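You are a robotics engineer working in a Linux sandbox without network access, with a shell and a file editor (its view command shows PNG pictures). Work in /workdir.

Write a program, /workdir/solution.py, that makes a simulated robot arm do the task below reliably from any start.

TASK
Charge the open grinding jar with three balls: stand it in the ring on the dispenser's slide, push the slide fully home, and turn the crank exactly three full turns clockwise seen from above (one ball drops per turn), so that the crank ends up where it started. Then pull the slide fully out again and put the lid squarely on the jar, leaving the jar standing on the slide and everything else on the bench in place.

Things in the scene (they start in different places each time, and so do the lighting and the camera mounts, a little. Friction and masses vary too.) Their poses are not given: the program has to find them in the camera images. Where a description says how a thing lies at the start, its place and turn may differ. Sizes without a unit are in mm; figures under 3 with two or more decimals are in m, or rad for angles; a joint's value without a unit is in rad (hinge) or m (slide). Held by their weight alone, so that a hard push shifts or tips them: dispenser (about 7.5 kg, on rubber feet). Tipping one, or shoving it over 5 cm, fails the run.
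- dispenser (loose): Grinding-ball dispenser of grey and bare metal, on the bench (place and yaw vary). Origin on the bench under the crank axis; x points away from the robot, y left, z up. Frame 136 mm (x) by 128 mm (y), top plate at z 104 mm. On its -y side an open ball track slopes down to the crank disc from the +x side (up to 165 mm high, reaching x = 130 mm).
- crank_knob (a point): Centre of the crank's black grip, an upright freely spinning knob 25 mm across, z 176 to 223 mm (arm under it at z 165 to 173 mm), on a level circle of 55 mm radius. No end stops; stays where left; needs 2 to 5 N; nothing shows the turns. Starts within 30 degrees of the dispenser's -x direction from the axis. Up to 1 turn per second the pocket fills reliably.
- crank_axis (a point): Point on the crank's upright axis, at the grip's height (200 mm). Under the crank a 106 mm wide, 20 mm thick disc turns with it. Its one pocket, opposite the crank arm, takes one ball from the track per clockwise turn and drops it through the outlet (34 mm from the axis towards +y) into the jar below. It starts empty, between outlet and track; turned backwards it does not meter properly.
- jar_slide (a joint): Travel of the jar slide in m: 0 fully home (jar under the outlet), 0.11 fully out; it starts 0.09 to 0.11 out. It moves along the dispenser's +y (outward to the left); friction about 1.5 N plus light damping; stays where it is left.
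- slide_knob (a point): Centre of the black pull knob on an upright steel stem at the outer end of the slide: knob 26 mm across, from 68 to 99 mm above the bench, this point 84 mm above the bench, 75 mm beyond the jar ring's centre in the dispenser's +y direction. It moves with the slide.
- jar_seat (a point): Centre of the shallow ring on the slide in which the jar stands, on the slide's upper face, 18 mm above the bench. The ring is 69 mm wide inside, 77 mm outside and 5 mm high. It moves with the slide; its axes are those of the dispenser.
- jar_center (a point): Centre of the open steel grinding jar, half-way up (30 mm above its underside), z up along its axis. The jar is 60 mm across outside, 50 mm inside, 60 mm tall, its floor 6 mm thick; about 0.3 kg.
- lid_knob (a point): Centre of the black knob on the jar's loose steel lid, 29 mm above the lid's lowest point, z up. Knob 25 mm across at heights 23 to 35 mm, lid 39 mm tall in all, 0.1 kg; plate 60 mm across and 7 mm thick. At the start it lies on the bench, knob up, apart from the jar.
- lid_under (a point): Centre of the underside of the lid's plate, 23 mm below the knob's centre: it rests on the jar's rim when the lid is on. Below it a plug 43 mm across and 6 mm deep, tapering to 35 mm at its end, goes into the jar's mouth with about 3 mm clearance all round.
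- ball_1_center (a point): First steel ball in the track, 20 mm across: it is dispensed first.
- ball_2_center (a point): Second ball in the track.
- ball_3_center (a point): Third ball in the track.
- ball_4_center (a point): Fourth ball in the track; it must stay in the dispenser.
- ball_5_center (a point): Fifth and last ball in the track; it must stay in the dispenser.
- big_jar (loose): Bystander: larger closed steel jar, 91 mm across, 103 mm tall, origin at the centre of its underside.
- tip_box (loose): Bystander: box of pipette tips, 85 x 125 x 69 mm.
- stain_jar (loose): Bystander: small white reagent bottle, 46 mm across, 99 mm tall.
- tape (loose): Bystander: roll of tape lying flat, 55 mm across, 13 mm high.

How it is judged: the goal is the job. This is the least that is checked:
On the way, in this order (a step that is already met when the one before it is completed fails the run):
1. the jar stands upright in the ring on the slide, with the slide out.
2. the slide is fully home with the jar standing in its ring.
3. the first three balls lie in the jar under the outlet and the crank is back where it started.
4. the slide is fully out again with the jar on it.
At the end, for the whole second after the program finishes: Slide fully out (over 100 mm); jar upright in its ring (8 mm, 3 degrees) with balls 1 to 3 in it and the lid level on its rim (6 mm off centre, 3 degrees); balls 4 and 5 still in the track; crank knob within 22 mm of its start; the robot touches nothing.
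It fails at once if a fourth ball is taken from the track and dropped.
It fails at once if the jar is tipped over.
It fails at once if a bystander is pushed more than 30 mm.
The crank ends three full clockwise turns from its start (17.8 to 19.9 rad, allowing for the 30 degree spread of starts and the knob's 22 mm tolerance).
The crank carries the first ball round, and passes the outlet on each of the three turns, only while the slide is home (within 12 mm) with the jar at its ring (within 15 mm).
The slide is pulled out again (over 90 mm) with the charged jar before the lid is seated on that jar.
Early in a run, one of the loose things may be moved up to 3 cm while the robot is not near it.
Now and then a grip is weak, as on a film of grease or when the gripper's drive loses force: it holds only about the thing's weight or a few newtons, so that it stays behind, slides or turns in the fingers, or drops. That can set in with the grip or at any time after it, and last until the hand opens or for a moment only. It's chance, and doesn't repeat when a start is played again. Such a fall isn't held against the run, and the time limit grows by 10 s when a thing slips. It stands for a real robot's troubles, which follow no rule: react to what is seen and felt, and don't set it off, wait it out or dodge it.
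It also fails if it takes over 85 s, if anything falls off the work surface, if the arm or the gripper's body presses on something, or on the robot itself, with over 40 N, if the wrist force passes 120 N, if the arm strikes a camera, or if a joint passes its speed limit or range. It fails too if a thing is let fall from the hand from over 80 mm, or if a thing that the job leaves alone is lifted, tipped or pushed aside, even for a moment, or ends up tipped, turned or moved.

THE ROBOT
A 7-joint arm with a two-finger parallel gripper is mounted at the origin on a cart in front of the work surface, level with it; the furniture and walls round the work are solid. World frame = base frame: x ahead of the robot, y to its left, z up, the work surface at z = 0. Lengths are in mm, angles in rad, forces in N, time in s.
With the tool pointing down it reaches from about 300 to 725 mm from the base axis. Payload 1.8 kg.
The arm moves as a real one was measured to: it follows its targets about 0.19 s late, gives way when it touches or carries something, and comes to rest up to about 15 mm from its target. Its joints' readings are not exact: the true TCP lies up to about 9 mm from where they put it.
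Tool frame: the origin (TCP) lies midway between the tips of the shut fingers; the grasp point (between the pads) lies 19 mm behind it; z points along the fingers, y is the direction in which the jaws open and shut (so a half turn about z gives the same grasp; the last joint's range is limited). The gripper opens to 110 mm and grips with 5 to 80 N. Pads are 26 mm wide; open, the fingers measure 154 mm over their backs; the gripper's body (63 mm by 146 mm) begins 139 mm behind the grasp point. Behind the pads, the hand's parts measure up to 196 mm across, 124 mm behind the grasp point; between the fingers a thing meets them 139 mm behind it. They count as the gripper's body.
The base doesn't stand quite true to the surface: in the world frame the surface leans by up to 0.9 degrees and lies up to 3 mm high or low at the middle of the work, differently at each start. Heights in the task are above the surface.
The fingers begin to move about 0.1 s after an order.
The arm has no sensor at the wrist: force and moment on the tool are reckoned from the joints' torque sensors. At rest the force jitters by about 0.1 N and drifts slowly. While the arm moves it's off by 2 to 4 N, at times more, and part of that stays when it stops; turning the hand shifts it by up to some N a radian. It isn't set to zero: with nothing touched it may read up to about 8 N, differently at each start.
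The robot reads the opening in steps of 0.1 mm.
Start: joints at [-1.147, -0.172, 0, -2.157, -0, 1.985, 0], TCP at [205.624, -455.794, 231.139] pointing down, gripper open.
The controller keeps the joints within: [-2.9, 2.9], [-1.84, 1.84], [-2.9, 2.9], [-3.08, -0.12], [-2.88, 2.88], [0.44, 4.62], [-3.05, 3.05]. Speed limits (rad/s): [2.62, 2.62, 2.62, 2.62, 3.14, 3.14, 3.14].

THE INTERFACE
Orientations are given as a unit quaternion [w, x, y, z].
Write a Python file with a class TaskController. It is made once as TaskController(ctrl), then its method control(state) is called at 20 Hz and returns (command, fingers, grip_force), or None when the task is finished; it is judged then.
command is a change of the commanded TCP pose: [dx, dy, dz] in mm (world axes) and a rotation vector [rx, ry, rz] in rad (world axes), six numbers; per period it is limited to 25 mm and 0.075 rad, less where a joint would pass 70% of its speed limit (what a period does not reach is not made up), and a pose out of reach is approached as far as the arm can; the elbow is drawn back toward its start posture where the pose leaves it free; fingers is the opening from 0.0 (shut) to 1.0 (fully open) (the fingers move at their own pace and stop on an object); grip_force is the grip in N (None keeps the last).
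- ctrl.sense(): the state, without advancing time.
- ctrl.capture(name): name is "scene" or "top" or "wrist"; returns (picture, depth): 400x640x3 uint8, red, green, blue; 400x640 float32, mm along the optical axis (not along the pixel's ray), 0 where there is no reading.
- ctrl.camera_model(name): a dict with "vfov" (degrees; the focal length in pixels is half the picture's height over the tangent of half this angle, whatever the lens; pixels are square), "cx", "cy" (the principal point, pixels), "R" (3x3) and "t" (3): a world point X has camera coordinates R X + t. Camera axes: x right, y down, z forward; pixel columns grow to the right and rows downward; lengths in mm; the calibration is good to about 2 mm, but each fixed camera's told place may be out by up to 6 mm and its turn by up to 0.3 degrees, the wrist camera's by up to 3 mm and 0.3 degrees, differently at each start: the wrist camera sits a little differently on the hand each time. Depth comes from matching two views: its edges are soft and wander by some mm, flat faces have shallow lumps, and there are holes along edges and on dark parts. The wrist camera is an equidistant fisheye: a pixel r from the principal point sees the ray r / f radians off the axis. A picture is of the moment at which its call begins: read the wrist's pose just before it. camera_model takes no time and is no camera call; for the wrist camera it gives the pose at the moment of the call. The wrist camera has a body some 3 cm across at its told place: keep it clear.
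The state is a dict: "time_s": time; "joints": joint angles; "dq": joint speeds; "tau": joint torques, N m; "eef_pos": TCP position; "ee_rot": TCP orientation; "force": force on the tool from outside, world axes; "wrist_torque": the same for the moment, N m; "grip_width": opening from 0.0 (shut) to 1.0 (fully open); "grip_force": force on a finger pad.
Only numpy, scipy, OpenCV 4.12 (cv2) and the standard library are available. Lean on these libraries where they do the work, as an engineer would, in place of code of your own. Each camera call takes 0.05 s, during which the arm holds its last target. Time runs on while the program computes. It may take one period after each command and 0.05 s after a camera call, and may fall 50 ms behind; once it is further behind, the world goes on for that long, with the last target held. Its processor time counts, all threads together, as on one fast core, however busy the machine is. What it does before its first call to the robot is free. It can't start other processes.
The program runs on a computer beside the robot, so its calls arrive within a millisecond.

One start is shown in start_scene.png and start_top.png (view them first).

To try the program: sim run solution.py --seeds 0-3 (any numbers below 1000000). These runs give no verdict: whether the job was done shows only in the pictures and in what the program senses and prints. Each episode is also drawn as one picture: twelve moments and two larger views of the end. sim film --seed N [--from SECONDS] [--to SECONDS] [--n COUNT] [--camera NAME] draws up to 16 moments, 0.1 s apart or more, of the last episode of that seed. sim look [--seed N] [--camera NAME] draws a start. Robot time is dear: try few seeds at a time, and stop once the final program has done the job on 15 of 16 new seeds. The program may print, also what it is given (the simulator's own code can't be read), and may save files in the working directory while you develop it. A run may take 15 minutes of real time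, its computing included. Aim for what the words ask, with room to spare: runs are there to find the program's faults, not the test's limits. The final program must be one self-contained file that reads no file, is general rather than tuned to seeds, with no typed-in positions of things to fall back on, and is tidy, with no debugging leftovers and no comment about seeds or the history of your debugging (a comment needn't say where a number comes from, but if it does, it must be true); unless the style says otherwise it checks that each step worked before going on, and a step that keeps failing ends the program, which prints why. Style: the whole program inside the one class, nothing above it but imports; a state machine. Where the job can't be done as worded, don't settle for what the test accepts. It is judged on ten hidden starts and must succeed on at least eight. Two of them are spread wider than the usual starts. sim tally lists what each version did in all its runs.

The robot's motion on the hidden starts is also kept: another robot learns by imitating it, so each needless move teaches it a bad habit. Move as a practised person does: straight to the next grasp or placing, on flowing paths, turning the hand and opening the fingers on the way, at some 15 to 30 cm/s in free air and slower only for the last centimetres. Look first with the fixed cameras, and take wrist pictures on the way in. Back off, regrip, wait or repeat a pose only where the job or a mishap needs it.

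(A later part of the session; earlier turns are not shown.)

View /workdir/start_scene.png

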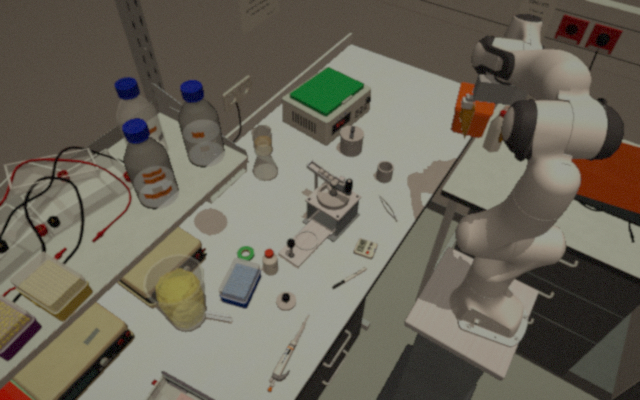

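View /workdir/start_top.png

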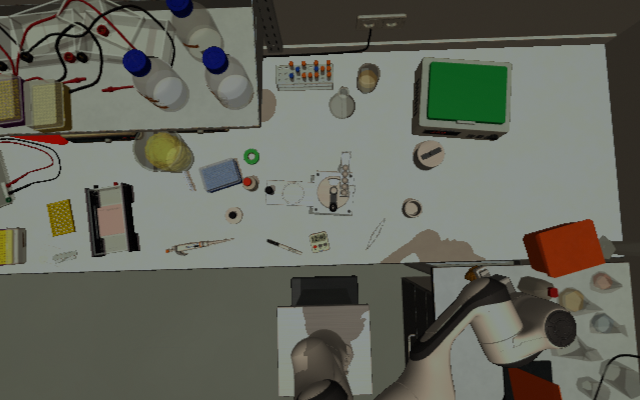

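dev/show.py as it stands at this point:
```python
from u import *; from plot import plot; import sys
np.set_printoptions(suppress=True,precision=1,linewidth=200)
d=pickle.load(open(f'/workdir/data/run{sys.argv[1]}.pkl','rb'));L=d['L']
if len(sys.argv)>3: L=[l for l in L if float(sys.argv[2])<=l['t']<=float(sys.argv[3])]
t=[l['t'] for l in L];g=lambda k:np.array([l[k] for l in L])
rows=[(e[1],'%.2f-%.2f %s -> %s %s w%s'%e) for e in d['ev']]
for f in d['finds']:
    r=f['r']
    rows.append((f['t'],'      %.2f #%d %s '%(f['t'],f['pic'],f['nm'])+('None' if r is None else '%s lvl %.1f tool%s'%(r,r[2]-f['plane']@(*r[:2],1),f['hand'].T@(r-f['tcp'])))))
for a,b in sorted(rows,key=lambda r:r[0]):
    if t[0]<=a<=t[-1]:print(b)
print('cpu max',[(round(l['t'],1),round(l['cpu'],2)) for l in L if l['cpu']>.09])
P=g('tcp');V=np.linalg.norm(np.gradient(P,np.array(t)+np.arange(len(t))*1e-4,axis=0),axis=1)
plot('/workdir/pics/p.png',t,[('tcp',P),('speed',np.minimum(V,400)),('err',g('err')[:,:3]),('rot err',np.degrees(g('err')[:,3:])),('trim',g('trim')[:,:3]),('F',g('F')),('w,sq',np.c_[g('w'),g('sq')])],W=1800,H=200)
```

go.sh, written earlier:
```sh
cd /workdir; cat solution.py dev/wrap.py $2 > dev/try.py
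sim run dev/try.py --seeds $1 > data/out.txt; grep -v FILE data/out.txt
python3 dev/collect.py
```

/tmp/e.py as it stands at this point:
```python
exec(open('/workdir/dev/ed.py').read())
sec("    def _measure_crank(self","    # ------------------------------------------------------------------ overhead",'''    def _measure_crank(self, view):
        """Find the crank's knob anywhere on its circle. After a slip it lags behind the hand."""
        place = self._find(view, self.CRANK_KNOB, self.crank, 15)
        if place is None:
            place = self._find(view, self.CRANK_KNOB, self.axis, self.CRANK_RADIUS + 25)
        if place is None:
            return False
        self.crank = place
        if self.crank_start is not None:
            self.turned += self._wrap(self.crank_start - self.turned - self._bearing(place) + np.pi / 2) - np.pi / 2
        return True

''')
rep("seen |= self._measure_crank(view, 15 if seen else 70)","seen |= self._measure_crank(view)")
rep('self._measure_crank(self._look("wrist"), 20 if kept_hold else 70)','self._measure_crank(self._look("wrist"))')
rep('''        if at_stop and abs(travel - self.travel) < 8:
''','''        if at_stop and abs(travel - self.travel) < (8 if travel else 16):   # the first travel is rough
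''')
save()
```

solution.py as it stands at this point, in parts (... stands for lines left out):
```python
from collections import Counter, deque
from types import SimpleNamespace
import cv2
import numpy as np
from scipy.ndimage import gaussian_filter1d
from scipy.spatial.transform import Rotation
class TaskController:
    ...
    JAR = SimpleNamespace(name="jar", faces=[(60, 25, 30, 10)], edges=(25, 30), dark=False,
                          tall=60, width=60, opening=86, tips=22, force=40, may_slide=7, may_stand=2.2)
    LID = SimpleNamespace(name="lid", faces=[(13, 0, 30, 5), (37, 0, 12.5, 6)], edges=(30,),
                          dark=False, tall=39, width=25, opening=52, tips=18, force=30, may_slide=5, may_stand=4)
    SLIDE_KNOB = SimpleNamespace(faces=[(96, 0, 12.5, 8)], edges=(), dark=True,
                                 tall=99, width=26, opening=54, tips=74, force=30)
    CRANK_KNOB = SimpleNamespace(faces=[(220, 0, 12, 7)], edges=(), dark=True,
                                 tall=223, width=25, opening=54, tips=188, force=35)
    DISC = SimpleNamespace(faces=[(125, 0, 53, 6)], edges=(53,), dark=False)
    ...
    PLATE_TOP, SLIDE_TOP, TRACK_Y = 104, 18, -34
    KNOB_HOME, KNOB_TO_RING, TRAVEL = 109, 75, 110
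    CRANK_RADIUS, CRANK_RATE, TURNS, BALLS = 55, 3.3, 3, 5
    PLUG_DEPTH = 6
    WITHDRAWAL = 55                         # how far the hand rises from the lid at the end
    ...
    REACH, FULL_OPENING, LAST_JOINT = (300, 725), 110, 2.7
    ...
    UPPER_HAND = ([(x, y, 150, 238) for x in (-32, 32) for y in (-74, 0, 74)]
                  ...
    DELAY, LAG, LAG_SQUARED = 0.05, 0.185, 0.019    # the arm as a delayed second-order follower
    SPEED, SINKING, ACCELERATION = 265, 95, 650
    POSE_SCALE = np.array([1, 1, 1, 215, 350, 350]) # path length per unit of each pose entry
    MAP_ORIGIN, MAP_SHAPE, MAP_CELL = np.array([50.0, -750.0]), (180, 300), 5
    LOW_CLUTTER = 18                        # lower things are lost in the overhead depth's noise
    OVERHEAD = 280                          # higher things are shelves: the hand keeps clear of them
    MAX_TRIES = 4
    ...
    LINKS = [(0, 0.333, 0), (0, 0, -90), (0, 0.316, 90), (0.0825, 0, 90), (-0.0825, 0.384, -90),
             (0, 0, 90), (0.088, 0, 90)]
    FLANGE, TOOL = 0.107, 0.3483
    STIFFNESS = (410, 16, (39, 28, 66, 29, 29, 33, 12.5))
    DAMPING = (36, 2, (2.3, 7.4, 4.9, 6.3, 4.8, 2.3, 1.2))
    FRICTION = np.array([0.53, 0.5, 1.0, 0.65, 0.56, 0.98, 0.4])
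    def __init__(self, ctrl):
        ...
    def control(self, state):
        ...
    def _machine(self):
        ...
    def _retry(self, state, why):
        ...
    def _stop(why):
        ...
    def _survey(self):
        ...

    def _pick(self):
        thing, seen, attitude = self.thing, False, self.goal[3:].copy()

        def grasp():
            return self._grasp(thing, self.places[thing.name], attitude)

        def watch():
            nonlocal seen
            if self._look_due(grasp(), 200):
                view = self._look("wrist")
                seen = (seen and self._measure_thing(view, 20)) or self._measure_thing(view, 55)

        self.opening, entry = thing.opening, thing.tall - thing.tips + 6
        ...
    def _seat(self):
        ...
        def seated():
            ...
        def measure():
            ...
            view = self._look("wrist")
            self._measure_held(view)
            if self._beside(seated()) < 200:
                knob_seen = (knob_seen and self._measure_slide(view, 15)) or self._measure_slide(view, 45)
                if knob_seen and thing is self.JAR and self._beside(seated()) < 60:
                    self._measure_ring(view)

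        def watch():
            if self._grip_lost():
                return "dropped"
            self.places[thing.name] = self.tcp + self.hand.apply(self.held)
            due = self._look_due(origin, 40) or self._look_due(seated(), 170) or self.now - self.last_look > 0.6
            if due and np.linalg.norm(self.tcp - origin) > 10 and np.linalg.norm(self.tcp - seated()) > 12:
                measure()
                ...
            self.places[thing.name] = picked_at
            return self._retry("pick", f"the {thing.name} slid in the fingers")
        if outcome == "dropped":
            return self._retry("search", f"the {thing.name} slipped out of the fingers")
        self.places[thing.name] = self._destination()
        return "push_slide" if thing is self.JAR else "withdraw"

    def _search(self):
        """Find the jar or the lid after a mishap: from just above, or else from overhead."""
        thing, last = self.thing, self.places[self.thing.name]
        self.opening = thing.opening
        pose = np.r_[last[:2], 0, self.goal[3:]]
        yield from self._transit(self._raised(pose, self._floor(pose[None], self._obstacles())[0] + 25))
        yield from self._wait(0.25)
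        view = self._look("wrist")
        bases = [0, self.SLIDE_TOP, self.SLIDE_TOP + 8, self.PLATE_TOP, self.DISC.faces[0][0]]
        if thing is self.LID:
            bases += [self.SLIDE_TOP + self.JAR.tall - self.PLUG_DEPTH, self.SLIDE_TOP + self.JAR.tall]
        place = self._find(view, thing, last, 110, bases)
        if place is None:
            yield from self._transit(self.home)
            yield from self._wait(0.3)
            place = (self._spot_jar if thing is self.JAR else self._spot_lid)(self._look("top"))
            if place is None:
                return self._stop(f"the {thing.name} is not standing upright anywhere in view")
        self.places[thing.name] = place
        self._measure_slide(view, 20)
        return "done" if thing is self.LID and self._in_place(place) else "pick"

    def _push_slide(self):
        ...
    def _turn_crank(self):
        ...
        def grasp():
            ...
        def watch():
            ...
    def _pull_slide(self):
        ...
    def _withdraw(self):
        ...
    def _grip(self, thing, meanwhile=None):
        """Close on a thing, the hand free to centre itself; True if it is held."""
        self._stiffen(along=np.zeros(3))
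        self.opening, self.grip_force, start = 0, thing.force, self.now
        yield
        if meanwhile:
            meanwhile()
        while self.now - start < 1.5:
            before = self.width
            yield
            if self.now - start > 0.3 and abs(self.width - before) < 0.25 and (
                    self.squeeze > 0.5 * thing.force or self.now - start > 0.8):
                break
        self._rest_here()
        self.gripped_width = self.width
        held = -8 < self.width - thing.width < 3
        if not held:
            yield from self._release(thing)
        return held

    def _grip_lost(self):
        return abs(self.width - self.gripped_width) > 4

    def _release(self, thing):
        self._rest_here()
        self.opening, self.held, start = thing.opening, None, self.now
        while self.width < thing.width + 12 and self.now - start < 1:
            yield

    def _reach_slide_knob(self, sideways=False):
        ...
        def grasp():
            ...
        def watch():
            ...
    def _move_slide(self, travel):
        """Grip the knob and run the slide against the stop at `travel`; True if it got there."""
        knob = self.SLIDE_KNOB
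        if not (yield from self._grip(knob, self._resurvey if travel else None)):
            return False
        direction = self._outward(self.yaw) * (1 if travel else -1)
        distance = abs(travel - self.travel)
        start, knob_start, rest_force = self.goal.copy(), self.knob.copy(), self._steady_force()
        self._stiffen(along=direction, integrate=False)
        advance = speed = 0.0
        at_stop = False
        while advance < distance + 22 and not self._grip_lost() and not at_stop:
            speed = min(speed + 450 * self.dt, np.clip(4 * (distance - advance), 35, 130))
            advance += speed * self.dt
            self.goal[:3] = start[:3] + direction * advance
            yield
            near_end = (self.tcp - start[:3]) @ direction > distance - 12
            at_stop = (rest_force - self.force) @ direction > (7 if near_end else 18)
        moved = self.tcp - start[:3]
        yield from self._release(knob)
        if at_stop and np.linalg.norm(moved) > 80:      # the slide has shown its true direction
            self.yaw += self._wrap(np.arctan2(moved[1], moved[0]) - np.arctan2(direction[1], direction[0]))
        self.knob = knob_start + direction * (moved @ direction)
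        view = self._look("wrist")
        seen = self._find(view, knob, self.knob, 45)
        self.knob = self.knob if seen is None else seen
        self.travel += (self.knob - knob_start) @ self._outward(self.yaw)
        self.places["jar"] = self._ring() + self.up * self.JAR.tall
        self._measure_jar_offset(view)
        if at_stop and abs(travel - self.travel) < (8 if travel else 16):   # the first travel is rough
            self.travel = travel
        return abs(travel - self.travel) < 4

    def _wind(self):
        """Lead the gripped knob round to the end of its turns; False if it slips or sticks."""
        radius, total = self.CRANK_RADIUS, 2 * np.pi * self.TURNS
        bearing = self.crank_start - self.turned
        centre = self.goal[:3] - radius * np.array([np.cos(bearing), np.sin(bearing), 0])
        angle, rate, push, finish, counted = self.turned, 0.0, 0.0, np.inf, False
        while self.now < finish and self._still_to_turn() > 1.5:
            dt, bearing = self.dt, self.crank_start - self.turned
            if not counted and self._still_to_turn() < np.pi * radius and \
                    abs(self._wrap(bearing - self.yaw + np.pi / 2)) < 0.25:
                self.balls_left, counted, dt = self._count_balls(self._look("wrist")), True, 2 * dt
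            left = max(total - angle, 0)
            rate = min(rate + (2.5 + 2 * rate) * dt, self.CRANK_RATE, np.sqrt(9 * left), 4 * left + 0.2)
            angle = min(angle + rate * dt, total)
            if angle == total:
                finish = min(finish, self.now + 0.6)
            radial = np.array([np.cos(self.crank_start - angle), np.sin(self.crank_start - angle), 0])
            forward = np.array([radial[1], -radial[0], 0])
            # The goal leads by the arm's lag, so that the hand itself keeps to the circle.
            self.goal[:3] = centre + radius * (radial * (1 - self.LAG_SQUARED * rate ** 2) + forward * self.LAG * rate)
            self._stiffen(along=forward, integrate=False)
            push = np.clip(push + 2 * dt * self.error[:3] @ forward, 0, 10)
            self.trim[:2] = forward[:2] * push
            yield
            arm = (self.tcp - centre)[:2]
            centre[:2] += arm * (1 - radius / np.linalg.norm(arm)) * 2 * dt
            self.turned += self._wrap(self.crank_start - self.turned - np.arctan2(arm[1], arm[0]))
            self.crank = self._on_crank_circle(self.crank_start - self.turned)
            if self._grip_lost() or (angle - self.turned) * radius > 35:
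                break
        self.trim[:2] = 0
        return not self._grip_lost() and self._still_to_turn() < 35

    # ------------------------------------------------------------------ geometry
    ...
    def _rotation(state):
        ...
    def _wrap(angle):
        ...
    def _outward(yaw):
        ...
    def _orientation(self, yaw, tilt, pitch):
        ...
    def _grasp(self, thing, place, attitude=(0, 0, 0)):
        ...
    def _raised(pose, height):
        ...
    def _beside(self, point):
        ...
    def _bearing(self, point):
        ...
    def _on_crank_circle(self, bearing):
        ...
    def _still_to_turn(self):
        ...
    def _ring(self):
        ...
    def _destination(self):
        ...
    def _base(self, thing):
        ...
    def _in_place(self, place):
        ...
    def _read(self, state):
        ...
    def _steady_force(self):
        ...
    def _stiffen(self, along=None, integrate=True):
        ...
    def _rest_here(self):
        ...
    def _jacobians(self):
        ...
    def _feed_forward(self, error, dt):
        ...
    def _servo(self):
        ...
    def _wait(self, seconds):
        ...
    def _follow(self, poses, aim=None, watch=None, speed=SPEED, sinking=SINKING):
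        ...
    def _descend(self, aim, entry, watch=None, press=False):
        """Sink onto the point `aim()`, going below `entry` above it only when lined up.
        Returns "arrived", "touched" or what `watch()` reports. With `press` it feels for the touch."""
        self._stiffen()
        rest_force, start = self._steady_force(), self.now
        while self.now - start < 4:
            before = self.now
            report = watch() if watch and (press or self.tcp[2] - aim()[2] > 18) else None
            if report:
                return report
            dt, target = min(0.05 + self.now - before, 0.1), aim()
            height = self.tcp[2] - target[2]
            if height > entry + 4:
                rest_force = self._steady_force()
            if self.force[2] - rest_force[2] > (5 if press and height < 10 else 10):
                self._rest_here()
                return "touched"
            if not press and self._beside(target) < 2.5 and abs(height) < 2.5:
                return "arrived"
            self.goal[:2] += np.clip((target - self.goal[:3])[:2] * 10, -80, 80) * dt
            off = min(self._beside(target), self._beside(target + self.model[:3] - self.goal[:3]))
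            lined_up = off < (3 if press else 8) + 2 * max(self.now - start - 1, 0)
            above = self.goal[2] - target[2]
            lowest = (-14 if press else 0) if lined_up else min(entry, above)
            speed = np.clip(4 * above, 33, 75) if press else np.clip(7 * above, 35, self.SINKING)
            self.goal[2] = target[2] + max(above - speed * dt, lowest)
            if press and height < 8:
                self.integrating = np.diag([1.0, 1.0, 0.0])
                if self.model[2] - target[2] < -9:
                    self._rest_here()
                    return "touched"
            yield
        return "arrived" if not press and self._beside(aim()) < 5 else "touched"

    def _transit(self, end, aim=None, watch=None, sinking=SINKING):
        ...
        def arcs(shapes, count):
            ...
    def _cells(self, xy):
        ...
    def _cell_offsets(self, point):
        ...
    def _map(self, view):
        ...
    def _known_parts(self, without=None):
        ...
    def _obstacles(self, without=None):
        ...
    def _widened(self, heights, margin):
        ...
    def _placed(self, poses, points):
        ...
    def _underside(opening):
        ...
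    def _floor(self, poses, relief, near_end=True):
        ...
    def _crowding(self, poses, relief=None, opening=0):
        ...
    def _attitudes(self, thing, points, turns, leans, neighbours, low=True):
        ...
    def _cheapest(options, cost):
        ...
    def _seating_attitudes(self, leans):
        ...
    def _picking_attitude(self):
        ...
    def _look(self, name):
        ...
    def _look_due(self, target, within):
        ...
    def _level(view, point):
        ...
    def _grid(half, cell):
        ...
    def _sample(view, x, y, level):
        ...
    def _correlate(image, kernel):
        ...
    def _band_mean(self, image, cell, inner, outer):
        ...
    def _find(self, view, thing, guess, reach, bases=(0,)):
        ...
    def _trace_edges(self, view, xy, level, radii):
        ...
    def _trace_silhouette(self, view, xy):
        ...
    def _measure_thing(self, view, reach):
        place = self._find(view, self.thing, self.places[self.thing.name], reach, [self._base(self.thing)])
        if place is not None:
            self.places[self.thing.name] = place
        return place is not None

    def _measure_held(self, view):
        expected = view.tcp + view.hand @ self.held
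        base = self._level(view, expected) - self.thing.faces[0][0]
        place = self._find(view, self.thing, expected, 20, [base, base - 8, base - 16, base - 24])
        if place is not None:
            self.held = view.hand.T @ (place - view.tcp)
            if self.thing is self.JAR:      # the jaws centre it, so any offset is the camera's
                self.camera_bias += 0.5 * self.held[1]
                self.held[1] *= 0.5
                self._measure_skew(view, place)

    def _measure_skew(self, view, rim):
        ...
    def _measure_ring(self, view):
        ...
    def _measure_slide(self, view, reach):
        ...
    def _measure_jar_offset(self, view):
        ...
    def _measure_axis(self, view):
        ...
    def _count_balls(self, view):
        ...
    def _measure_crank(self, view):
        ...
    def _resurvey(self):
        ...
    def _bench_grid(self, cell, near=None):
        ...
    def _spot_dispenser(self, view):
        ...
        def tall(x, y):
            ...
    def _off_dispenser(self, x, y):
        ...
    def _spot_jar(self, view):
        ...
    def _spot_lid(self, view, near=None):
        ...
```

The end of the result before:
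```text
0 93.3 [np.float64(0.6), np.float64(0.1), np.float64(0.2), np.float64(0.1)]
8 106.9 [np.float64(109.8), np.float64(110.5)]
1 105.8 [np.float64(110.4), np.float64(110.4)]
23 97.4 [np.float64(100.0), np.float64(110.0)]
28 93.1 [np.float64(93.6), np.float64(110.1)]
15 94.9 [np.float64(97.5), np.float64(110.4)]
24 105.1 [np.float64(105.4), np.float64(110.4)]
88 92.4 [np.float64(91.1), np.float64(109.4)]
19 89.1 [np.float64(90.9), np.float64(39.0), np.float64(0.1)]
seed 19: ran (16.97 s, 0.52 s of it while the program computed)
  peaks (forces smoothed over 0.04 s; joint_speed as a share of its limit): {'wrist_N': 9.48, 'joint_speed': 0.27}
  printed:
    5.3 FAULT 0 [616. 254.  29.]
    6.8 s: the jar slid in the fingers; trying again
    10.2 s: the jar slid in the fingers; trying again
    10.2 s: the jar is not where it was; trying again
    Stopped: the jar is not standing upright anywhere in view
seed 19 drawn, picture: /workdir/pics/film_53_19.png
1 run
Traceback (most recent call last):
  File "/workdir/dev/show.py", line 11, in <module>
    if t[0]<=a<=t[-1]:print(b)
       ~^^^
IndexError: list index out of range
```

```bash
cd /workdir/dev; python3 show.py 19; cd ..; sim film --seed 19 --from 5 --to 12 --n 16
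```

```text
0.00-0.05 survey -> pick [ 206.  -456.3  232. ] w109.9
      3.27 #1 JAR [615.5 247.   60.6] lvl 56.3 tool[  36.9 -160.5  195.9]
      3.62 #2 JAR [615.8 249.4  62.4] lvl 56.9 tool[  20.1 -101.8  153.8]
      3.98 #3 JAR [617.2 248.3  64.3] lvl 57.9 tool[  5.8 -44.   88.6]
0.05-4.28 pick/transit -> None [614.7 245.5  94.9] w86.0
      4.33 #4 JAR [614.  252.9  65.3] lvl 58.5 tool[-6.9 -7.3 28.9]
      4.67 #5 JAR [612.9 253.4  65.9] lvl 59.1 tool[-5.4 -0.5 -1.4]
4.28-5.03 pick/descend -> arrived [614.9 254.9  31.2] w86.0
5.03-5.35 pick/grip -> True [616.1 254.4  28.9] w56.7
0.05-5.35 pick -> seat [616.1 254.4  28.9] w56.7
5.35-5.80 seat/transit -> sliding [614.1 255.1  46.1] w56.7
      5.80 #7 JAR [611.8 255.5  66.3] lvl 59.4 tool[  3.7  -0.5 -26.7]
      5.80 #7 SLIDE_KNOB None
5.80-6.60 seat/descend -> touched [616.  253.5  38. ] w56.3
6.60-6.80 seat/release -> None [617.1 254.4  38.2] w78.4
5.35-6.80 seat -> pick [617.1 254.4  38.2] w78.4
      6.85 #8 JAR [617.4 255.   66.4] lvl 59.5 tool[  7.1  -0.6 -27.3]
6.85-7.30 pick/descend -> arrived [620.5 255.2  32.5] w86.0
7.30-7.64 pick/grip -> True [620.5 255.4  30.6] w56.6
6.80-7.64 pick -> seat [620.5 255.4  30.6] w56.6
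7.64-8.14 seat/transit -> sliding [619.4 254.9  53.9] w56.3
      8.14 #10 JAR [616.6 256.2  66.4] lvl 59.4 tool[  2.2  -1.4 -20.2]
      8.14 #10 SLIDE_KNOB None
8.14-9.19 seat/descend -> touched [620.9 256.2  39.1] w0.4
9.19-10.19 seat/release -> None [619.8 254.1  38.1] w20.5
7.64-10.19 seat -> pick [619.8 254.1  38.1] w20.5
10.19-10.24 pick -> search [619.9 254.1  38.1] w20.5
      10.24 #11 JAR None
10.24-10.94 search/transit -> None [621.6 256.9 103.8] w20.5
      11.24 #12 JAR None
11.24-15.27 search/transit -> None [ 212.5 -446.6  231.6] w22.4
10.24-15.62 search -> stopped [ 205.4 -458.4  231.2] w22.4
cpu max [(0.1, 0.17)]
picture: /workdir/pics/part_4_19.png
```

View /workdir/pics/part_4_19.png

```bash
cd /workdir/dev; python3 - <<'EOF'
import pickle,numpy as np
np.set_printoptions(suppress=True,precision=1,linewidth=200)
d=pickle.load(open('/workdir/data/run19.pkl','rb'))
for l in d['L']:
    if 7.2<l['t']<9.6: print('%.2f'%l['t'],l['nm'],l['tcp'],l['goal'][2].round(1),l['F'],round(l['w'],1),round(l['sq'],1))
EOF
```

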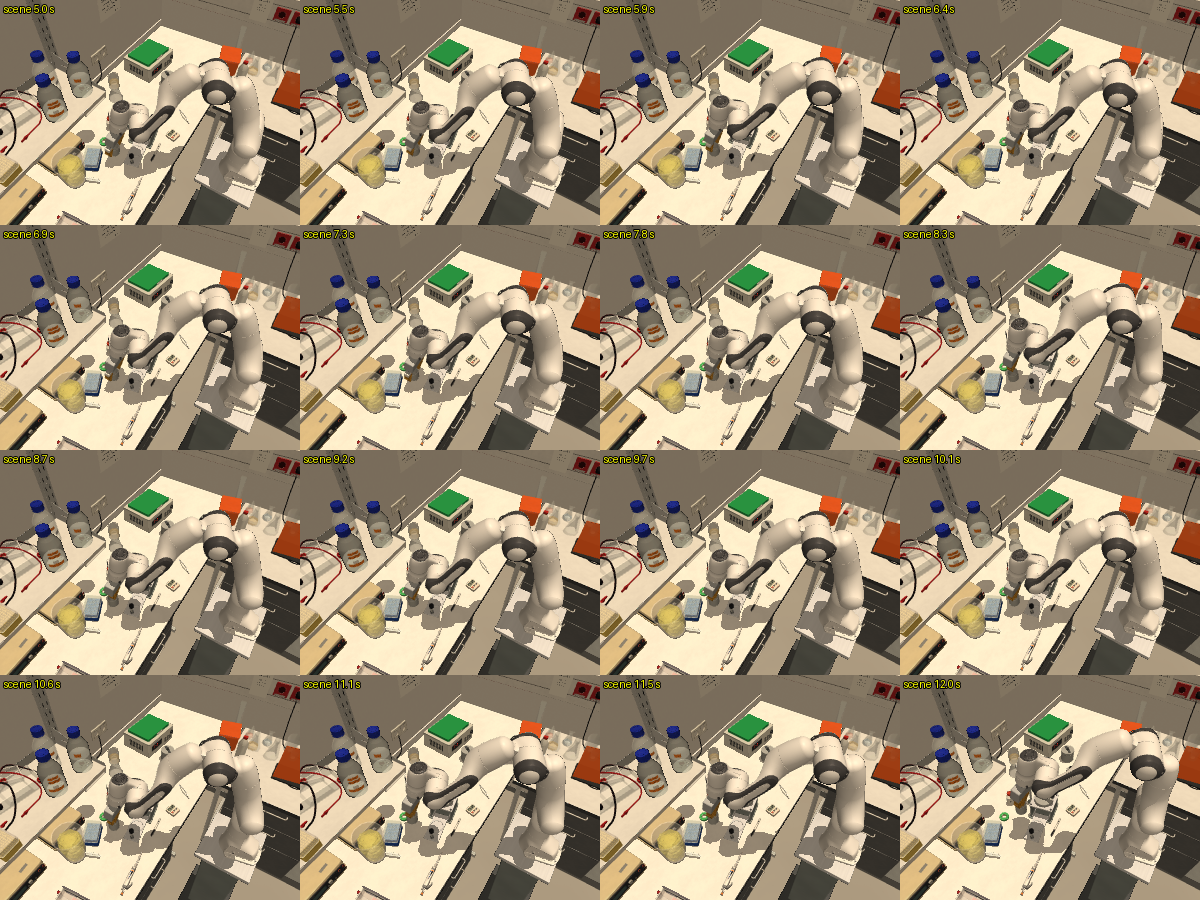

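```text
7.25 pick/descend [621.2 255.2  34.2] 30.5 [-3.  -3.8  3.6] 86.0 0.0
7.30 pick/grip [620.5 255.2  32.5] 30.5 [-2.2 -3.8  3.7] 86.0 0.0
7.40 pick/grip [619.8 255.3  30.5] 30.5 [-3.  -4.6  3.5] 86.0 0.0
7.54 pick/grip [620.5 255.5  30.7] 30.5 [-3.8 -5.3  1.6] 56.6 40.0
7.59 pick/grip [620.5 255.4  30.6] 30.5 [-3.4 -5.   3.4] 56.6 40.0
7.64 seat/transit [620.5 255.4  30.6] 32.3 [-3.7 -4.7  4.1] 56.6 40.0
7.69 seat/transit [620.4 255.4  30.5] 35.4 [-3.8 -4.9  4.4] 56.6 40.0
7.74 seat/transit [620.5 255.4  30.5] 40.1 [-3.4 -4.9  3.7] 57.0 18.0
7.79 seat/transit [620.5 255.4  30.5] 46.6 [-3.7 -5.2  3.6] 57.3 14.3
7.84 seat/transit [620.4 255.3  30.6] 54.6 [-2.9 -5.1  2.8] 57.4 13.8
7.89 seat/transit [620.1 255.2  31. ] 62.4 [-2.6 -4.6  1.7] 57.4 13.8
7.94 seat/transit [619.7 255.1  32.3] 68.2 [-3.2 -4.4  0.1] 57.3 13.8
7.99 seat/transit [619.3 255.1  35.1] 72.1 [-3.7 -4.5 -0.9] 57.3 13.8
8.04 seat/transit [619.2 255.1  39.8] 74.6 [-3.3 -3.4 -0.7] 57.1 13.8
8.14 seat/descend [619.4 254.9  53.9] 55.1 [-2.1 -2.5 -0.6] 56.3 13.8
8.19 seat/descend [619.7 255.   61.9] 53.3 [-3.2 -3.1  0.8] 55.4 13.7
8.24 seat/descend [620.7 255.   69.3] 51.6 [-2.8 -5.5  3.6] 44.1 0.6
8.29 seat/descend [623.2 254.9  74.3] 50.0 [-2.9 -3.1  5.6] 15.4 0.0
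8.34 seat/descend [624.8 254.7  74.8] 48.3 [-3.4 -3.2  4.6] 5.4 0.0
8.39 seat/descend [625.  254.6  71.6] 46.7 [-2.3 -2.8  4.2] 1.9 0.0
8.44 seat/descend [623.7 254.8  65.9] 45.9 [-2.5 -4.3  3.1] 0.6 0.0
8.49 seat/descend [621.2 255.2  59.1] 44.3 [-0.9 -3.8  2.6] 0.4 0.0
8.54 seat/descend [618.7 255.5  52.8] 42.6 [-2.2 -3.2  2.9] 0.4 0.0
8.59 seat/descend [616.9 255.7  48.2] 42.6 [-1.9 -2.4  2.7] 0.4 0.0
8.64 seat/descend [616.3 255.6  45.8] 42.6 [-2.6 -1.5  3.3] 0.4 0.3
8.69 seat/descend [616.7 255.6  45.1] 42.6 [-2.6 -2.3  4.1] 0.4 0.3
8.74 seat/descend [617.5 255.6  45.5] 41.0 [-2.9 -2.6  3.6] 0.4 0.2
8.79 seat/descend [618.3 255.6  45.9] 39.3 [-2.8 -1.8  2.4] 0.4 0.1
8.84 seat/descend [618.9 255.6  46. ] 37.7 [-3.3 -1.9  2.6] 0.4 0.0
8.89 seat/descend [619.3 255.4  45.8] 36.0 [-3.3 -1.6  2.9] 0.4 0.1
8.94 seat/descend [619.6 255.2  45.1] 34.4 [-3.  -1.2  3.1] 0.4 0.1
8.99 seat/descend [619.8 255.1  43.9] 32.7 [-3.3 -1.3  3.7] 0.4 0.2
9.04 seat/descend [620.1 255.2  42.6] 31.9 [-3.6 -2.4  4.5] 0.4 0.4
9.09 seat/descend [620.4 255.4  41.3] 31.9 [-2.5 -2.6  4.5] 0.4 0.5
9.14 seat/descend [620.6 255.8  40.1] 31.9 [-2.8 -3.3  5. ] 0.4 0.6
9.19 seat/release [620.9 256.2  39.1] 39.1 [-2.6 -3.1  4.9] 0.4 0.7
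9.24 seat/release [621.1 256.5  38.3] 39.1 [-2.9 -3.3  4.8] 0.4 0.7
9.29 seat/release [621.2 256.6  37.8] 39.1 [-3.1 -3.2  4.7] 0.4 0.8
9.34 seat/release [621.4 257.   38.1] 39.1 [-4.8 -3.5  4.9] 9.5 1.3
9.39 seat/release [621.8 257.4  38.6] 39.1 [-2.  -3.3  1.2] 20.4 34.6
9.44 seat/release [621.8 257.3  38.5] 39.1 [-3.3 -3.9  0.3] 20.5 34.7
9.49 seat/release [621.9 257.   38.5] 39.1 [-3.4 -3.4  0.4] 20.5 34.7
9.54 seat/release [622.  256.7  38.4] 39.1 [-3.1 -3.   0.9] 20.5 34.8
9.59 seat/release [621.9 256.3  38.3] 39.1 [-3.2 -2.4  2.1] 20.5 34.9
```

```bash
cd /workdir && cat > /tmp/e.py <<'EOF'
exec(open('/workdir/dev/ed.py').read())
sec("        def watch():\n            if self._grip_lost():","    def _search(self):",'''        def holding():
            if self._grip_lost():
                return "dropped"
            self.places[thing.name] = self.tcp + self.hand.apply(self.held)

        def watch():
            if holding():
                return "dropped"
            due = self._look_due(origin, 40) or self._look_due(seated(), 170) or self.now - self.last_look > 0.6
            if due and np.linalg.norm(self.tcp - origin) > 10 and np.linalg.norm(self.tcp - seated()) > 12:
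                measure()
            weak = self.squeeze < 0.6 * thing.force or self.held[2] - gripped_at > thing.may_slide
            if weak and self._beside(origin) < 40:
                return "sliding"

        outcome = yield from self._transit(np.r_[self._raised(seated(), 26), attitude], seated, watch, sinking=75)
        outcome = outcome or (yield from self._descend(seated, 12, watch, press=True))
        for _ in range(2):
            if outcome != "touched":
                break
            measure()
            if self.tcp[2] - seated()[2] < thing.may_stand + abs(self.skew) / 2 and self._beside(seated()) < 5:
                break
            print(f"{self.now:.1f} s: the {thing.name} caught on an edge; setting it down again")
            yield from self._follow([self.goal, self._raised(self.goal, 7)])
            outcome = yield from self._descend(seated, 10, watch, press=True)

        if outcome == "sliding" and self.places[thing.name][2] > picked_at[2] + 4:
            put_back = self._raised(origin, self.held[2] - gripped_at)
            if (yield from self._descend(lambda: put_back, 20, holding, press=True)) == "dropped":
                outcome = "dropped"
        if outcome == "dropped":
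            self.held = None
            return self._retry("search", f"the {thing.name} slipped out of the fingers")
        yield from self._release(thing)
        if outcome == "sliding":
            self.places[thing.name] = picked_at
            return self._retry("pick", f"the grip on the {thing.name} is weak")
        self.places[thing.name] = self._destination()
        return "push_slide" if thing is self.JAR else "withdraw"

''')
rep('''        self.opening = thing.opening
        pose = np.r_[last[:2], 0, self.goal[3:]]
        yield from self._transit(self._raised(pose, self._floor(pose[None], self._obstacles())[0] + 25))
''','''        pose = np.r_[last[:2], 0, self.goal[3:]]
        yield from self._transit(self._raised(pose, self._floor(pose[None], self._obstacles())[0] + 25))
        self.opening = thing.opening        # only now: shut fingers may have dipped into the jar
''')
rep('''    def _release(self, thing):
        self._rest_here()
''','''    def _release(self, thing):
''')
rep('''        moved = self.tcp - start[:3]
        yield from self._release(knob)
''','''        moved = self.tcp - start[:3]
        if not self._grip_lost():
            self._rest_here()
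        yield from self._release(knob)
''')
rep('''        self.trim[:2] = 0
        return not''','''        self.trim[:2] = 0
        if not self._grip_lost():
            self._rest_here()
        return not''')
rep('''        if place is not None:
            self.held = view.hand.T @ (place - view.tcp)
''','''        if place is not None:
            self.places[self.thing.name], self.held = place, view.hand.T @ (place - view.tcp)
''')
rep('''        return "arrived" if not press and self._beside(aim()) < 5 else "touched"
''','''        self._rest_here()
        return "arrived" if not press and self._beside(aim()) < 5 else "touched"
''')
save()
EOF
python3 /tmp/e.py; bash dev/go.sh 19 dev/f1.py; cd dev; python3 show.py 19 | grep -v '^      '
```

```text
seed 19: ran (49.05 s, 0.6 s of it while the program computed)
  peaks (forces smoothed over 0.04 s; joint_speed as a share of its limit): {'wrist_N': 8.57, 'joint_speed': 0.6}
  printed:
    5.4 FAULT 0 [616. 254.  29.]
    5.7 s: the grip on the jar is weak; trying again
    in_place jar [ 0.6 -2.3 -1. ] True
    12.3 FAULT 1 [495. 225.  77.]
    13.1 s: the slide did not go home; trying again
    in_place jar [ 2.1  0.6 -0.4] True
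    21.6 FAULT 2 [520. 115. 191.]
    22.9 s: the crank's knob slipped or stuck; trying again
    balls 2
    32.0 FAULT 3 [496. 218.  77.]
    32.8 s: the slide did not come fully out; trying again
    40.4 FAULT 4 [ 554. -316.   18.]
    40.7 s: the grip on the lid is weak; trying again
    41.7 s: the grip on the lid is weak; trying again
    42.4 s: the grip on the lid is weak; trying again
    in_place lid [ 1.3 -0.4  0.4] True
    Done: the jar is charged and closed.
seed 19 drawn, picture: /workdir/pics/film_54_19.png
1 run
0.00-0.05 survey -> pick [ 206.  -456.3  232. ] w109.9
0.05-4.28 pick/transit -> None [614.5 245.7  94.8] w86.0
4.28-5.03 pick/descend -> arrived [615.  254.5  31.2] w86.0
5.03-5.37 pick/grip -> True [616.2 254.1  29. ] w56.8
0.05-5.37 pick -> seat [616.2 254.1  29. ] w56.8
5.37-5.52 seat/transit -> sliding [616.2 254.1  29. ] w56.8
5.52-5.72 seat/release -> None [617.  254.1  29.9] w80.3
5.37-5.72 seat -> pick [617.  254.1  29.9] w80.3
5.77-5.77 pick/descend -> arrived [616.8 254.4  29.7] w84.1
5.77-6.09 pick/grip -> True [616.2 255.2  29.2] w56.7
5.72-6.09 pick -> seat [616.2 255.2  29.2] w56.7
7.99-7.99 ring -> 0.0 13.06 w0.0
8.34-8.34 ring -> 0.58 13.64 w0.0
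6.09-8.39 seat/transit -> None [514.8 192.2  84.5] w56.7
8.69-8.69 ring -> -0.42 13.22 w0.0
8.39-9.14 seat/descend -> touched [502.4 186.7  43.3] w56.7
9.19-9.19 ring -> -0.26 12.96 w0.0
9.19-9.39 seat/release -> None [503.5 187.2  43.4] w78.5
6.09-9.39 seat -> push_slide [503.5 187.2  43.4] w78.5
9.39-10.64 push_slide/transit -> None [484.2 260.6 134.4] w86.0
10.64-11.29 push_slide/descend -> arrived [487.3 262.1  80.3] w54.0
11.34-11.64 move_slide/grip -> True [486.6 261.   76.8] w22.3
12.89-13.09 move_slide/release -> None [510.8 170.7  76.4] w43.3
11.34-13.14 move_slide -> False [511.2 169.7  76.5] w50.2
9.39-13.14 push_slide -> push_slide [511.2 169.7  76.5] w50.2
13.14-13.94 push_slide/transit -> None [505.5 196.3 135.8] w54.0
13.94-14.59 push_slide/descend -> arrived [497.9 206.7  80.4] w54.0
14.64-14.94 move_slide/grip -> True [498.9 206.3  76.9] w22.3
16.24-16.44 move_slide/release -> None [507.6 167.9  76.6] w45.2
14.64-16.49 move_slide -> True [507.6 167.9  76.7] w50.9
13.14-16.49 push_slide -> turn_crank [507.6 167.9  76.7] w50.9
16.49-17.89 turn_crank/transit -> None [480.4  71.  254.1] w54.0
17.89-18.64 turn_crank/descend -> arrived [473.4  60.  191.3] w54.0
18.64-18.94 turn_crank/grip -> True [475.   60.  189.7] w21.8
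18.94-22.64 wind -> False [535.9   2.1 189.8] w27.0
22.64-22.84 turn_crank/release -> None [505.6  11.  190.9] w42.6
16.49-22.89 turn_crank -> turn_crank [502.5  13.7 190.8] w50.0
22.89-23.84 turn_crank/transit -> None [566.   81.  251.7] w54.0
23.84-24.59 turn_crank/descend -> arrived [576.4  90.  192.4] w54.0
24.59-24.89 turn_crank/grip -> True [576.2  90.3 191.4] w21.7
24.89-28.44 wind -> True [475.   61.6 190.1] w21.7
28.44-28.64 turn_crank/release -> None [475.4  64.2 190.6] w44.9
22.89-28.69 turn_crank -> pull_slide [475.6  63.5 191. ] w50.8
28.69-30.24 pull_slide/transit -> None [505.1 163.5 135.8] w54.0
30.24-30.94 pull_slide/descend -> arrived [507.5 167.5  78.6] w54.0
30.94-31.24 move_slide/grip -> True [507.8 167.4  76.7] w22.3
32.59-32.79 move_slide/release -> None [481.9 277.2  77.1] w43.3
30.94-32.84 move_slide -> False [481.4 278.7  77.1] w50.2
28.69-32.84 pull_slide -> pull_slide [481.4 278.7  77.1] w50.2
32.84-33.64 pull_slide/transit -> None [491.6 247.1 138.6] w54.0
33.64-34.34 pull_slide/descend -> arrived [490.8 236.8  78.8] w54.0
34.34-34.69 move_slide/grip -> True [491.7 236.5  76.8] w22.3
35.94-36.14 move_slide/release -> None [482.7 276.3  77. ] w45.2
34.34-36.19 move_slide -> True [482.6 276.5  77. ] w50.9
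32.84-36.19 pull_slide -> pick [482.6 276.5  77. ] w50.9
36.19-39.35 pick/transit -> None [ 554.8 -307.2   73.9] w52.0
39.35-40.00 pick/descend -> arrived [ 552.7 -316.6   18.6] w52.0
40.00-40.35 pick/grip -> True [ 553.7 -316.2   17.6] w21.0
36.19-40.35 pick -> seat [ 553.7 -316.2   17.6] w21.0
40.35-40.50 seat/transit -> sliding [ 553.8 -316.    17.5] w21.0
40.50-40.70 seat/release -> None [ 555.4 -315.5   18.8] w46.0
40.35-40.70 seat -> pick [ 555.4 -315.5   18.8] w46.0
40.75-41.10 pick/descend -> arrived [ 555.3 -314.5   18.2] w52.0
41.10-41.45 pick/grip -> True [ 556.1 -313.6   18.4] w21.0
40.70-41.45 pick -> seat [ 556.1 -313.6   18.4] w21.0
41.45-41.50 seat/transit -> sliding [ 556.  -313.6   18.4] w20.0
41.50-41.70 seat/release -> None [ 556.1 -313.3   18.3] w44.5
41.45-41.70 seat -> pick [ 556.1 -313.3   18.3] w44.5
41.75-41.75 pick/descend -> arrived [ 556.1 -313.1   18.2] w49.4
41.75-42.10 pick/grip -> True [ 556.1 -312.8   18. ] w18.8
41.70-42.10 pick -> seat [ 556.1 -312.8   18. ] w18.8
42.10-42.20 seat/transit -> sliding [ 556.1 -312.8   18. ] w20.2
42.20-42.40 seat/release -> None [ 556.5 -312.3   18.1] w43.3
42.10-42.40 seat -> pick [ 556.5 -312.3   18.1] w43.3
42.45-42.45 pick/descend -> arrived [ 556.5 -312.3   18.1] w49.0
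42.45-42.80 pick/grip -> True [ 556.4 -312.6   17.9] w18.8
42.40-42.80 pick -> seat [ 556.4 -312.6   17.9] w18.8
42.80-45.90 seat/transit -> None [495.  198.5 132.2] w18.8
45.90-46.65 seat/descend -> touched [503.2 203.1  92.7] w18.8
46.70-46.90 seat/release -> None [504.4 203.5  92.8] w42.4
42.80-46.90 seat -> withdraw [504.4 203.5  92.8] w42.4
46.90-47.75 withdraw -> done [505.1 204.2 151.5] w52.0
cpu max [(0.1, 0.17)]
```

```bash
cd /workdir/dev; python3 - <<'EOF'
import pickle,numpy as np
np.set_printoptions(suppress=True,precision=1,linewidth=200)
d=pickle.load(open('/workdir/data/run19.pkl','rb'))
for l in d['L']:
    if 39.9<l['t']<43.3: print('%.2f'%l['t'],l['nm'],l['tcp'],l['goal'][2].round(1),l['F'],round(l['w'],1),round(l['sq'],1))
for k in (0,8,1,23,28,15,24,88):
    d=pickle.load(open(f'/workdir/data/run{k}.pkl','rb'))
    L=[l for l in d['L'] if l['nm'] in('seat/transit','seat/descend')]
    print(k,[(round(min(l['sq'] for l in G),1),round(min(l['w'] for l in G),1),round(max(l['w'] for l in G),1)) for G in ([l for l in L if l['w']>40],[l for l in L if l['w']<40]) if G])
EOF
python3 show.py 19 39 44;  python3 - <<'EOF'
import pickle
d=pickle.load(open('/workdir/data/run19.pkl','rb'));print([(i,round(p['st']['time_s'],2)) for i,p in enumerate(d['pics']) if 39<p['st']['time_s']<44])
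EOF
```

```text
39.95 pick/descend [ 552.8 -317.1   20.1] 18.9 [-1.9 -5.8  3.1] 52.0 0.0
40.00 pick/grip [ 552.7 -316.6   18.6] 18.9 [-2.5 -5.6  3.5] 52.0 0.0
40.05 pick/grip [ 552.7 -316.1   18. ] 18.9 [-2.8 -5.6  3.3] 52.0 0.0
40.10 pick/grip [ 553.  -315.9   17.9] 18.9 [-2.4 -6.1  3.6] 52.0 0.0
40.15 pick/grip [ 553.3 -316.    17.8] 18.9 [-2.4 -5.8  3.7] 43.0 0.0
40.20 pick/grip [ 553.6 -316.1   17.7] 18.9 [-3.3 -5.8  4.1] 26.2 0.8
40.25 pick/grip [ 553.6 -316.2   17.6] 18.9 [-2.1 -5.   4.6] 21.0 30.0
40.30 pick/grip [ 553.7 -316.2   17.6] 18.9 [-2.4 -5.3  3.8] 21.0 30.0
40.35 seat/transit [ 553.7 -316.2   17.6] 19.3 [-2.5 -5.3  4.2] 21.0 30.0
40.40 seat/transit [ 553.8 -316.1   17.6] 22.3 [-2.1 -5.4  3.5] 21.0 30.0
40.45 seat/transit [ 553.8 -316.    17.5] 27.1 [-2.  -5.5  3.8] 21.0 30.0
40.50 seat/release [ 553.8 -316.    17.5] 18.0 [-1.8 -5.5  3.5] 21.0 0.3
40.55 seat/release [ 553.9 -315.8   17.7] 18.0 [-2.2 -5.8  3.1] 25.4 0.0
40.60 seat/release [ 554.2 -315.7   18.2] 18.0 [-2.4 -6.   2.7] 25.8 0.0
40.65 seat/release [ 555.1 -315.6   18.7] 18.0 [-2.4 -5.9  2.9] 35.0 0.0
40.75 pick/descend [ 555.3 -315.5   18.7] 19.2 [-2.9 -5.5  2.8] 49.9 0.0
40.80 pick/descend [ 555.1 -315.6   18.6] 19.2 [-2.9 -5.4  2.7] 51.2 0.0
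40.85 pick/descend [ 555.  -315.8   18.5] 19.2 [-2.4 -5.2  2.7] 51.8 0.0
40.90 pick/descend [ 554.8 -315.9   18.5] 19.2 [-2.1 -5.3  3.1] 51.9 0.0
40.95 pick/descend [ 554.8 -315.8   18.4] 19.2 [-1.8 -5.3  3.2] 52.0 0.0
41.00 pick/descend [ 554.9 -315.6   18.3] 19.2 [-1.9 -5.1  3.3] 52.0 0.0
41.05 pick/descend [ 555.1 -315.1   18.2] 19.2 [-1.8 -5.6  3.2] 52.0 0.0
41.10 pick/grip [ 555.3 -314.5   18.2] 19.2 [-1.9 -5.2  2.9] 52.0 0.0
41.15 pick/grip [ 555.6 -314.    18.2] 19.2 [-2.8 -5.2  2.4] 52.0 0.0
41.20 pick/grip [ 555.8 -313.7   18.2] 19.2 [-2.8 -5.4  2.2] 52.0 0.0
41.25 pick/grip [ 556.  -313.4   18.3] 19.2 [-2.1 -4.7  2.1] 43.0 0.0
41.30 pick/grip [ 556.1 -313.4   18.4] 19.2 [-3.9 -5.1  4.1] 26.2 1.1
41.35 pick/grip [ 556.2 -313.6   18.6] 19.2 [-2.2 -4.7  1.1] 21.0 30.0
41.40 pick/grip [ 556.1 -313.6   18.5] 19.2 [-2.1 -4.4  0.9] 21.0 30.0
41.45 seat/transit [ 556.1 -313.6   18.4] 20.1 [-2.  -4.5  1.6] 21.0 30.0
41.50 seat/release [ 556.  -313.6   18.4] 18.4 [-1.9 -4.7  1.9] 20.0 16.6
41.55 seat/release [ 556.  -313.6   18.4] 18.4 [-1.9 -4.8  1.8] 22.5 3.8
41.60 seat/release [ 556.  -313.6   18.4] 18.4 [-2.  -5.   2.5] 22.8 2.9
41.65 seat/release [ 556.  -313.5   18.3] 18.4 [-2.2 -4.8  2.3] 31.9 0.0
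41.75 pick/grip [ 556.1 -313.1   18.2] 18.4 [-2.2 -3.9  2.2] 49.4 0.0
41.80 pick/grip [ 556.1 -313.    18.1] 18.4 [-2.1 -4.2  2.5] 51.0 0.0
41.85 pick/grip [ 556.2 -312.9   18.1] 18.4 [-1.9 -4.4  2.4] 51.7 0.0
41.90 pick/grip [ 556.1 -312.9   18. ] 18.4 [-1.8 -4.3  2.1] 42.9 0.0
41.95 pick/grip [ 556.1 -312.9   18. ] 18.4 [-1.8 -4.3  2.2] 26.1 0.0
42.00 pick/grip [ 556.1 -312.8   18. ] 18.4 [-1.8 -4.4  2.4] 18.9 30.0
42.05 pick/grip [ 556.1 -312.8   18. ] 18.4 [-1.8 -4.1  2.3] 18.8 30.0
42.10 seat/transit [ 556.1 -312.8   18. ] 19.7 [-1.9 -4.1  2.2] 18.8 30.0
42.15 seat/transit [ 556.1 -312.8   18. ] 22.8 [-1.8 -4.1  2.1] 19.5 22.2
42.20 seat/release [ 556.1 -312.8   18. ] 18.0 [-1.7 -4.2  1.8] 20.2 17.4
42.25 seat/release [ 556.2 -312.8   18.1] 18.0 [-1.9 -4.1  1.3] 20.3 16.9
42.30 seat/release [ 556.3 -312.6   18.1] 18.0 [-2.2 -4.   1.6] 20.3 16.8
42.35 seat/release [ 556.4 -312.4   18.1] 18.0 [-2.5 -4.1  2.2] 29.4 0.0
42.45 pick/grip [ 556.5 -312.3   18.1] 18.0 [-2.3 -4.1  2.5] 49.0 0.0
42.50 pick/grip [ 556.5 -312.3   18. ] 18.0 [-1.8 -4.1  2.6] 50.9 0.0
42.55 pick/grip [ 556.4 -312.4   18. ] 18.0 [-2.4 -4.3  2.9] 51.7 0.0
42.60 pick/grip [ 556.4 -312.5   18. ] 18.0 [-2.4 -4.4  2.6] 42.8 0.0
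42.65 pick/grip [ 556.4 -312.6   18. ] 18.0 [-2.3 -4.4  2.9] 26.1 0.0
42.70 pick/grip [ 556.5 -312.6   18. ] 18.0 [-2.6 -4.3  3.1] 18.9 30.0
42.75 pick/grip [ 556.5 -312.6   17.9] 18.0 [-2.7 -4.3  3.7] 18.8 30.0
42.80 seat/transit [ 556.4 -312.6   17.9] 19.6 [-2.6 -4.3  3.8] 18.8 30.0
42.85 seat/transit [ 556.5 -312.6   17.9] 22.7 [-2.7 -4.3  3.9] 18.8 30.0
42.90 seat/transit [ 556.5 -312.6   18. ] 27.5 [-2.6 -4.4  3.2] 18.8 30.0
42.95 seat/transit [ 556.6 -312.5   18.1] 33.9 [-2.3 -4.5  1.9] 18.8 30.0
43.00 seat/transit [ 556.7 -312.4   18.3] 41.7 [-2.3 -3.9  1.4] 18.8 30.0
43.05 seat/transit [ 556.7 -312.    19.2] 48.3 [-1.1 -4.8  0.5] 18.8 30.0
43.10 seat/transit [ 556.6 -311.7   21.1] 53.0 [-0.8 -4.5 -0.2] 18.8 30.0
43.15 seat/transit [ 556.1 -311.2   24.6] 56.4 [-1.4 -5.  -0.1] 18.8 30.0
43.25 seat/transit [ 554.5 -310.1   36.6] 60.9 [-2.6 -5.1  0.2] 18.8 30.0
0 [(40.0, 57.9, 57.9)]
8 [(40.0, 56.2, 56.2), (30.0, 21.0, 21.0)]
1 [(40.0, 56.1, 57.8), (29.8, 18.9, 18.9)]
23 [(40.0, 56.7, 56.7), (30.0, 21.0, 21.0)]
28 [(40.0, 57.9, 57.9), (30.0, 21.0, 21.0)]
15 [(40.0, 57.7, 57.7), (30.0, 21.0, 21.0)]
24 [(40.0, 57.9, 57.9), (30.0, 21.0, 21.0)]
88 [(40.0, 57.7, 57.7), (30.0, 21.0, 21.0)]
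      39.25 #53 LID [ 551.5 -316.    14.5] lvl 12.9 tool[-24.8 -19.3  71.6]
36.19-39.35 pick/transit -> None [ 554.8 -307.2   73.9] w52.0
      39.60 #54 LID [ 551.5 -314.6   13.9] lvl 12.9 tool[ 5.2 -1.3 42.8]
39.35-40.00 pick/descend -> arrived [ 552.7 -316.6   18.6] w52.0
40.00-40.35 pick/grip -> True [ 553.7 -316.2   17.6] w21.0
36.19-40.35 pick -> seat [ 553.7 -316.2   17.6] w21.0
40.35-40.50 seat/transit -> sliding [ 553.8 -316.    17.5] w21.0
40.50-40.70 seat/release -> None [ 555.4 -315.5   18.8] w46.0
40.35-40.70 seat -> pick [ 555.4 -315.5   18.8] w46.0
      40.75 #55 LID [ 553.5 -313.    14.2] lvl 13.1 tool[ 2.9 -1.4  4.6]
40.75-41.10 pick/descend -> arrived [ 555.3 -314.5   18.2] w52.0
41.10-41.45 pick/grip -> True [ 556.1 -313.6   18.4] w21.0
40.70-41.45 pick -> seat [ 556.1 -313.6   18.4] w21.0
41.45-41.50 seat/transit -> sliding [ 556.  -313.6   18.4] w20.0
41.50-41.70 seat/release -> None [ 556.1 -313.3   18.3] w44.5
41.45-41.70 seat -> pick [ 556.1 -313.3   18.3] w44.5
41.75-41.75 pick/descend -> arrived [ 556.1 -313.1   18.2] w49.4
      41.75 #56 LID [ 556.5 -313.    14.3] lvl 13.0 tool[0.2 0.5 4. ]
41.75-42.10 pick/grip -> True [ 556.1 -312.8   18. ] w18.8
41.70-42.10 pick -> seat [ 556.1 -312.8   18. ] w18.8
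42.10-42.20 seat/transit -> sliding [ 556.1 -312.8   18. ] w20.2
42.20-42.40 seat/release -> None [ 556.5 -312.3   18.1] w43.3
42.10-42.40 seat -> pick [ 556.5 -312.3   18.1] w43.3
42.45-42.45 pick/descend -> arrived [ 556.5 -312.3   18.1] w49.0
      42.45 #57 LID [ 557.  -312.5   14.4] lvl 13.1 tool[-0.2  0.4  3.7]
42.45-42.80 pick/grip -> True [ 556.4 -312.6   17.9] w18.8
42.40-42.80 pick -> seat [ 556.4 -312.6   17.9] w18.8
      43.25 #58 LID [ 555.8 -310.2   26.1] lvl 24.7 tool[0.4 0.6 3.7]
      43.60 #59 LID [ 527.9 -285.3   63.3] lvl 62.4 tool[-0.1  0.5  3.6]
cpu max []
[(53, 39.2), (54, 39.55), (55, 40.7), (56, 41.7), (57, 42.4), (58, 43.2), (59, 43.55)]
```

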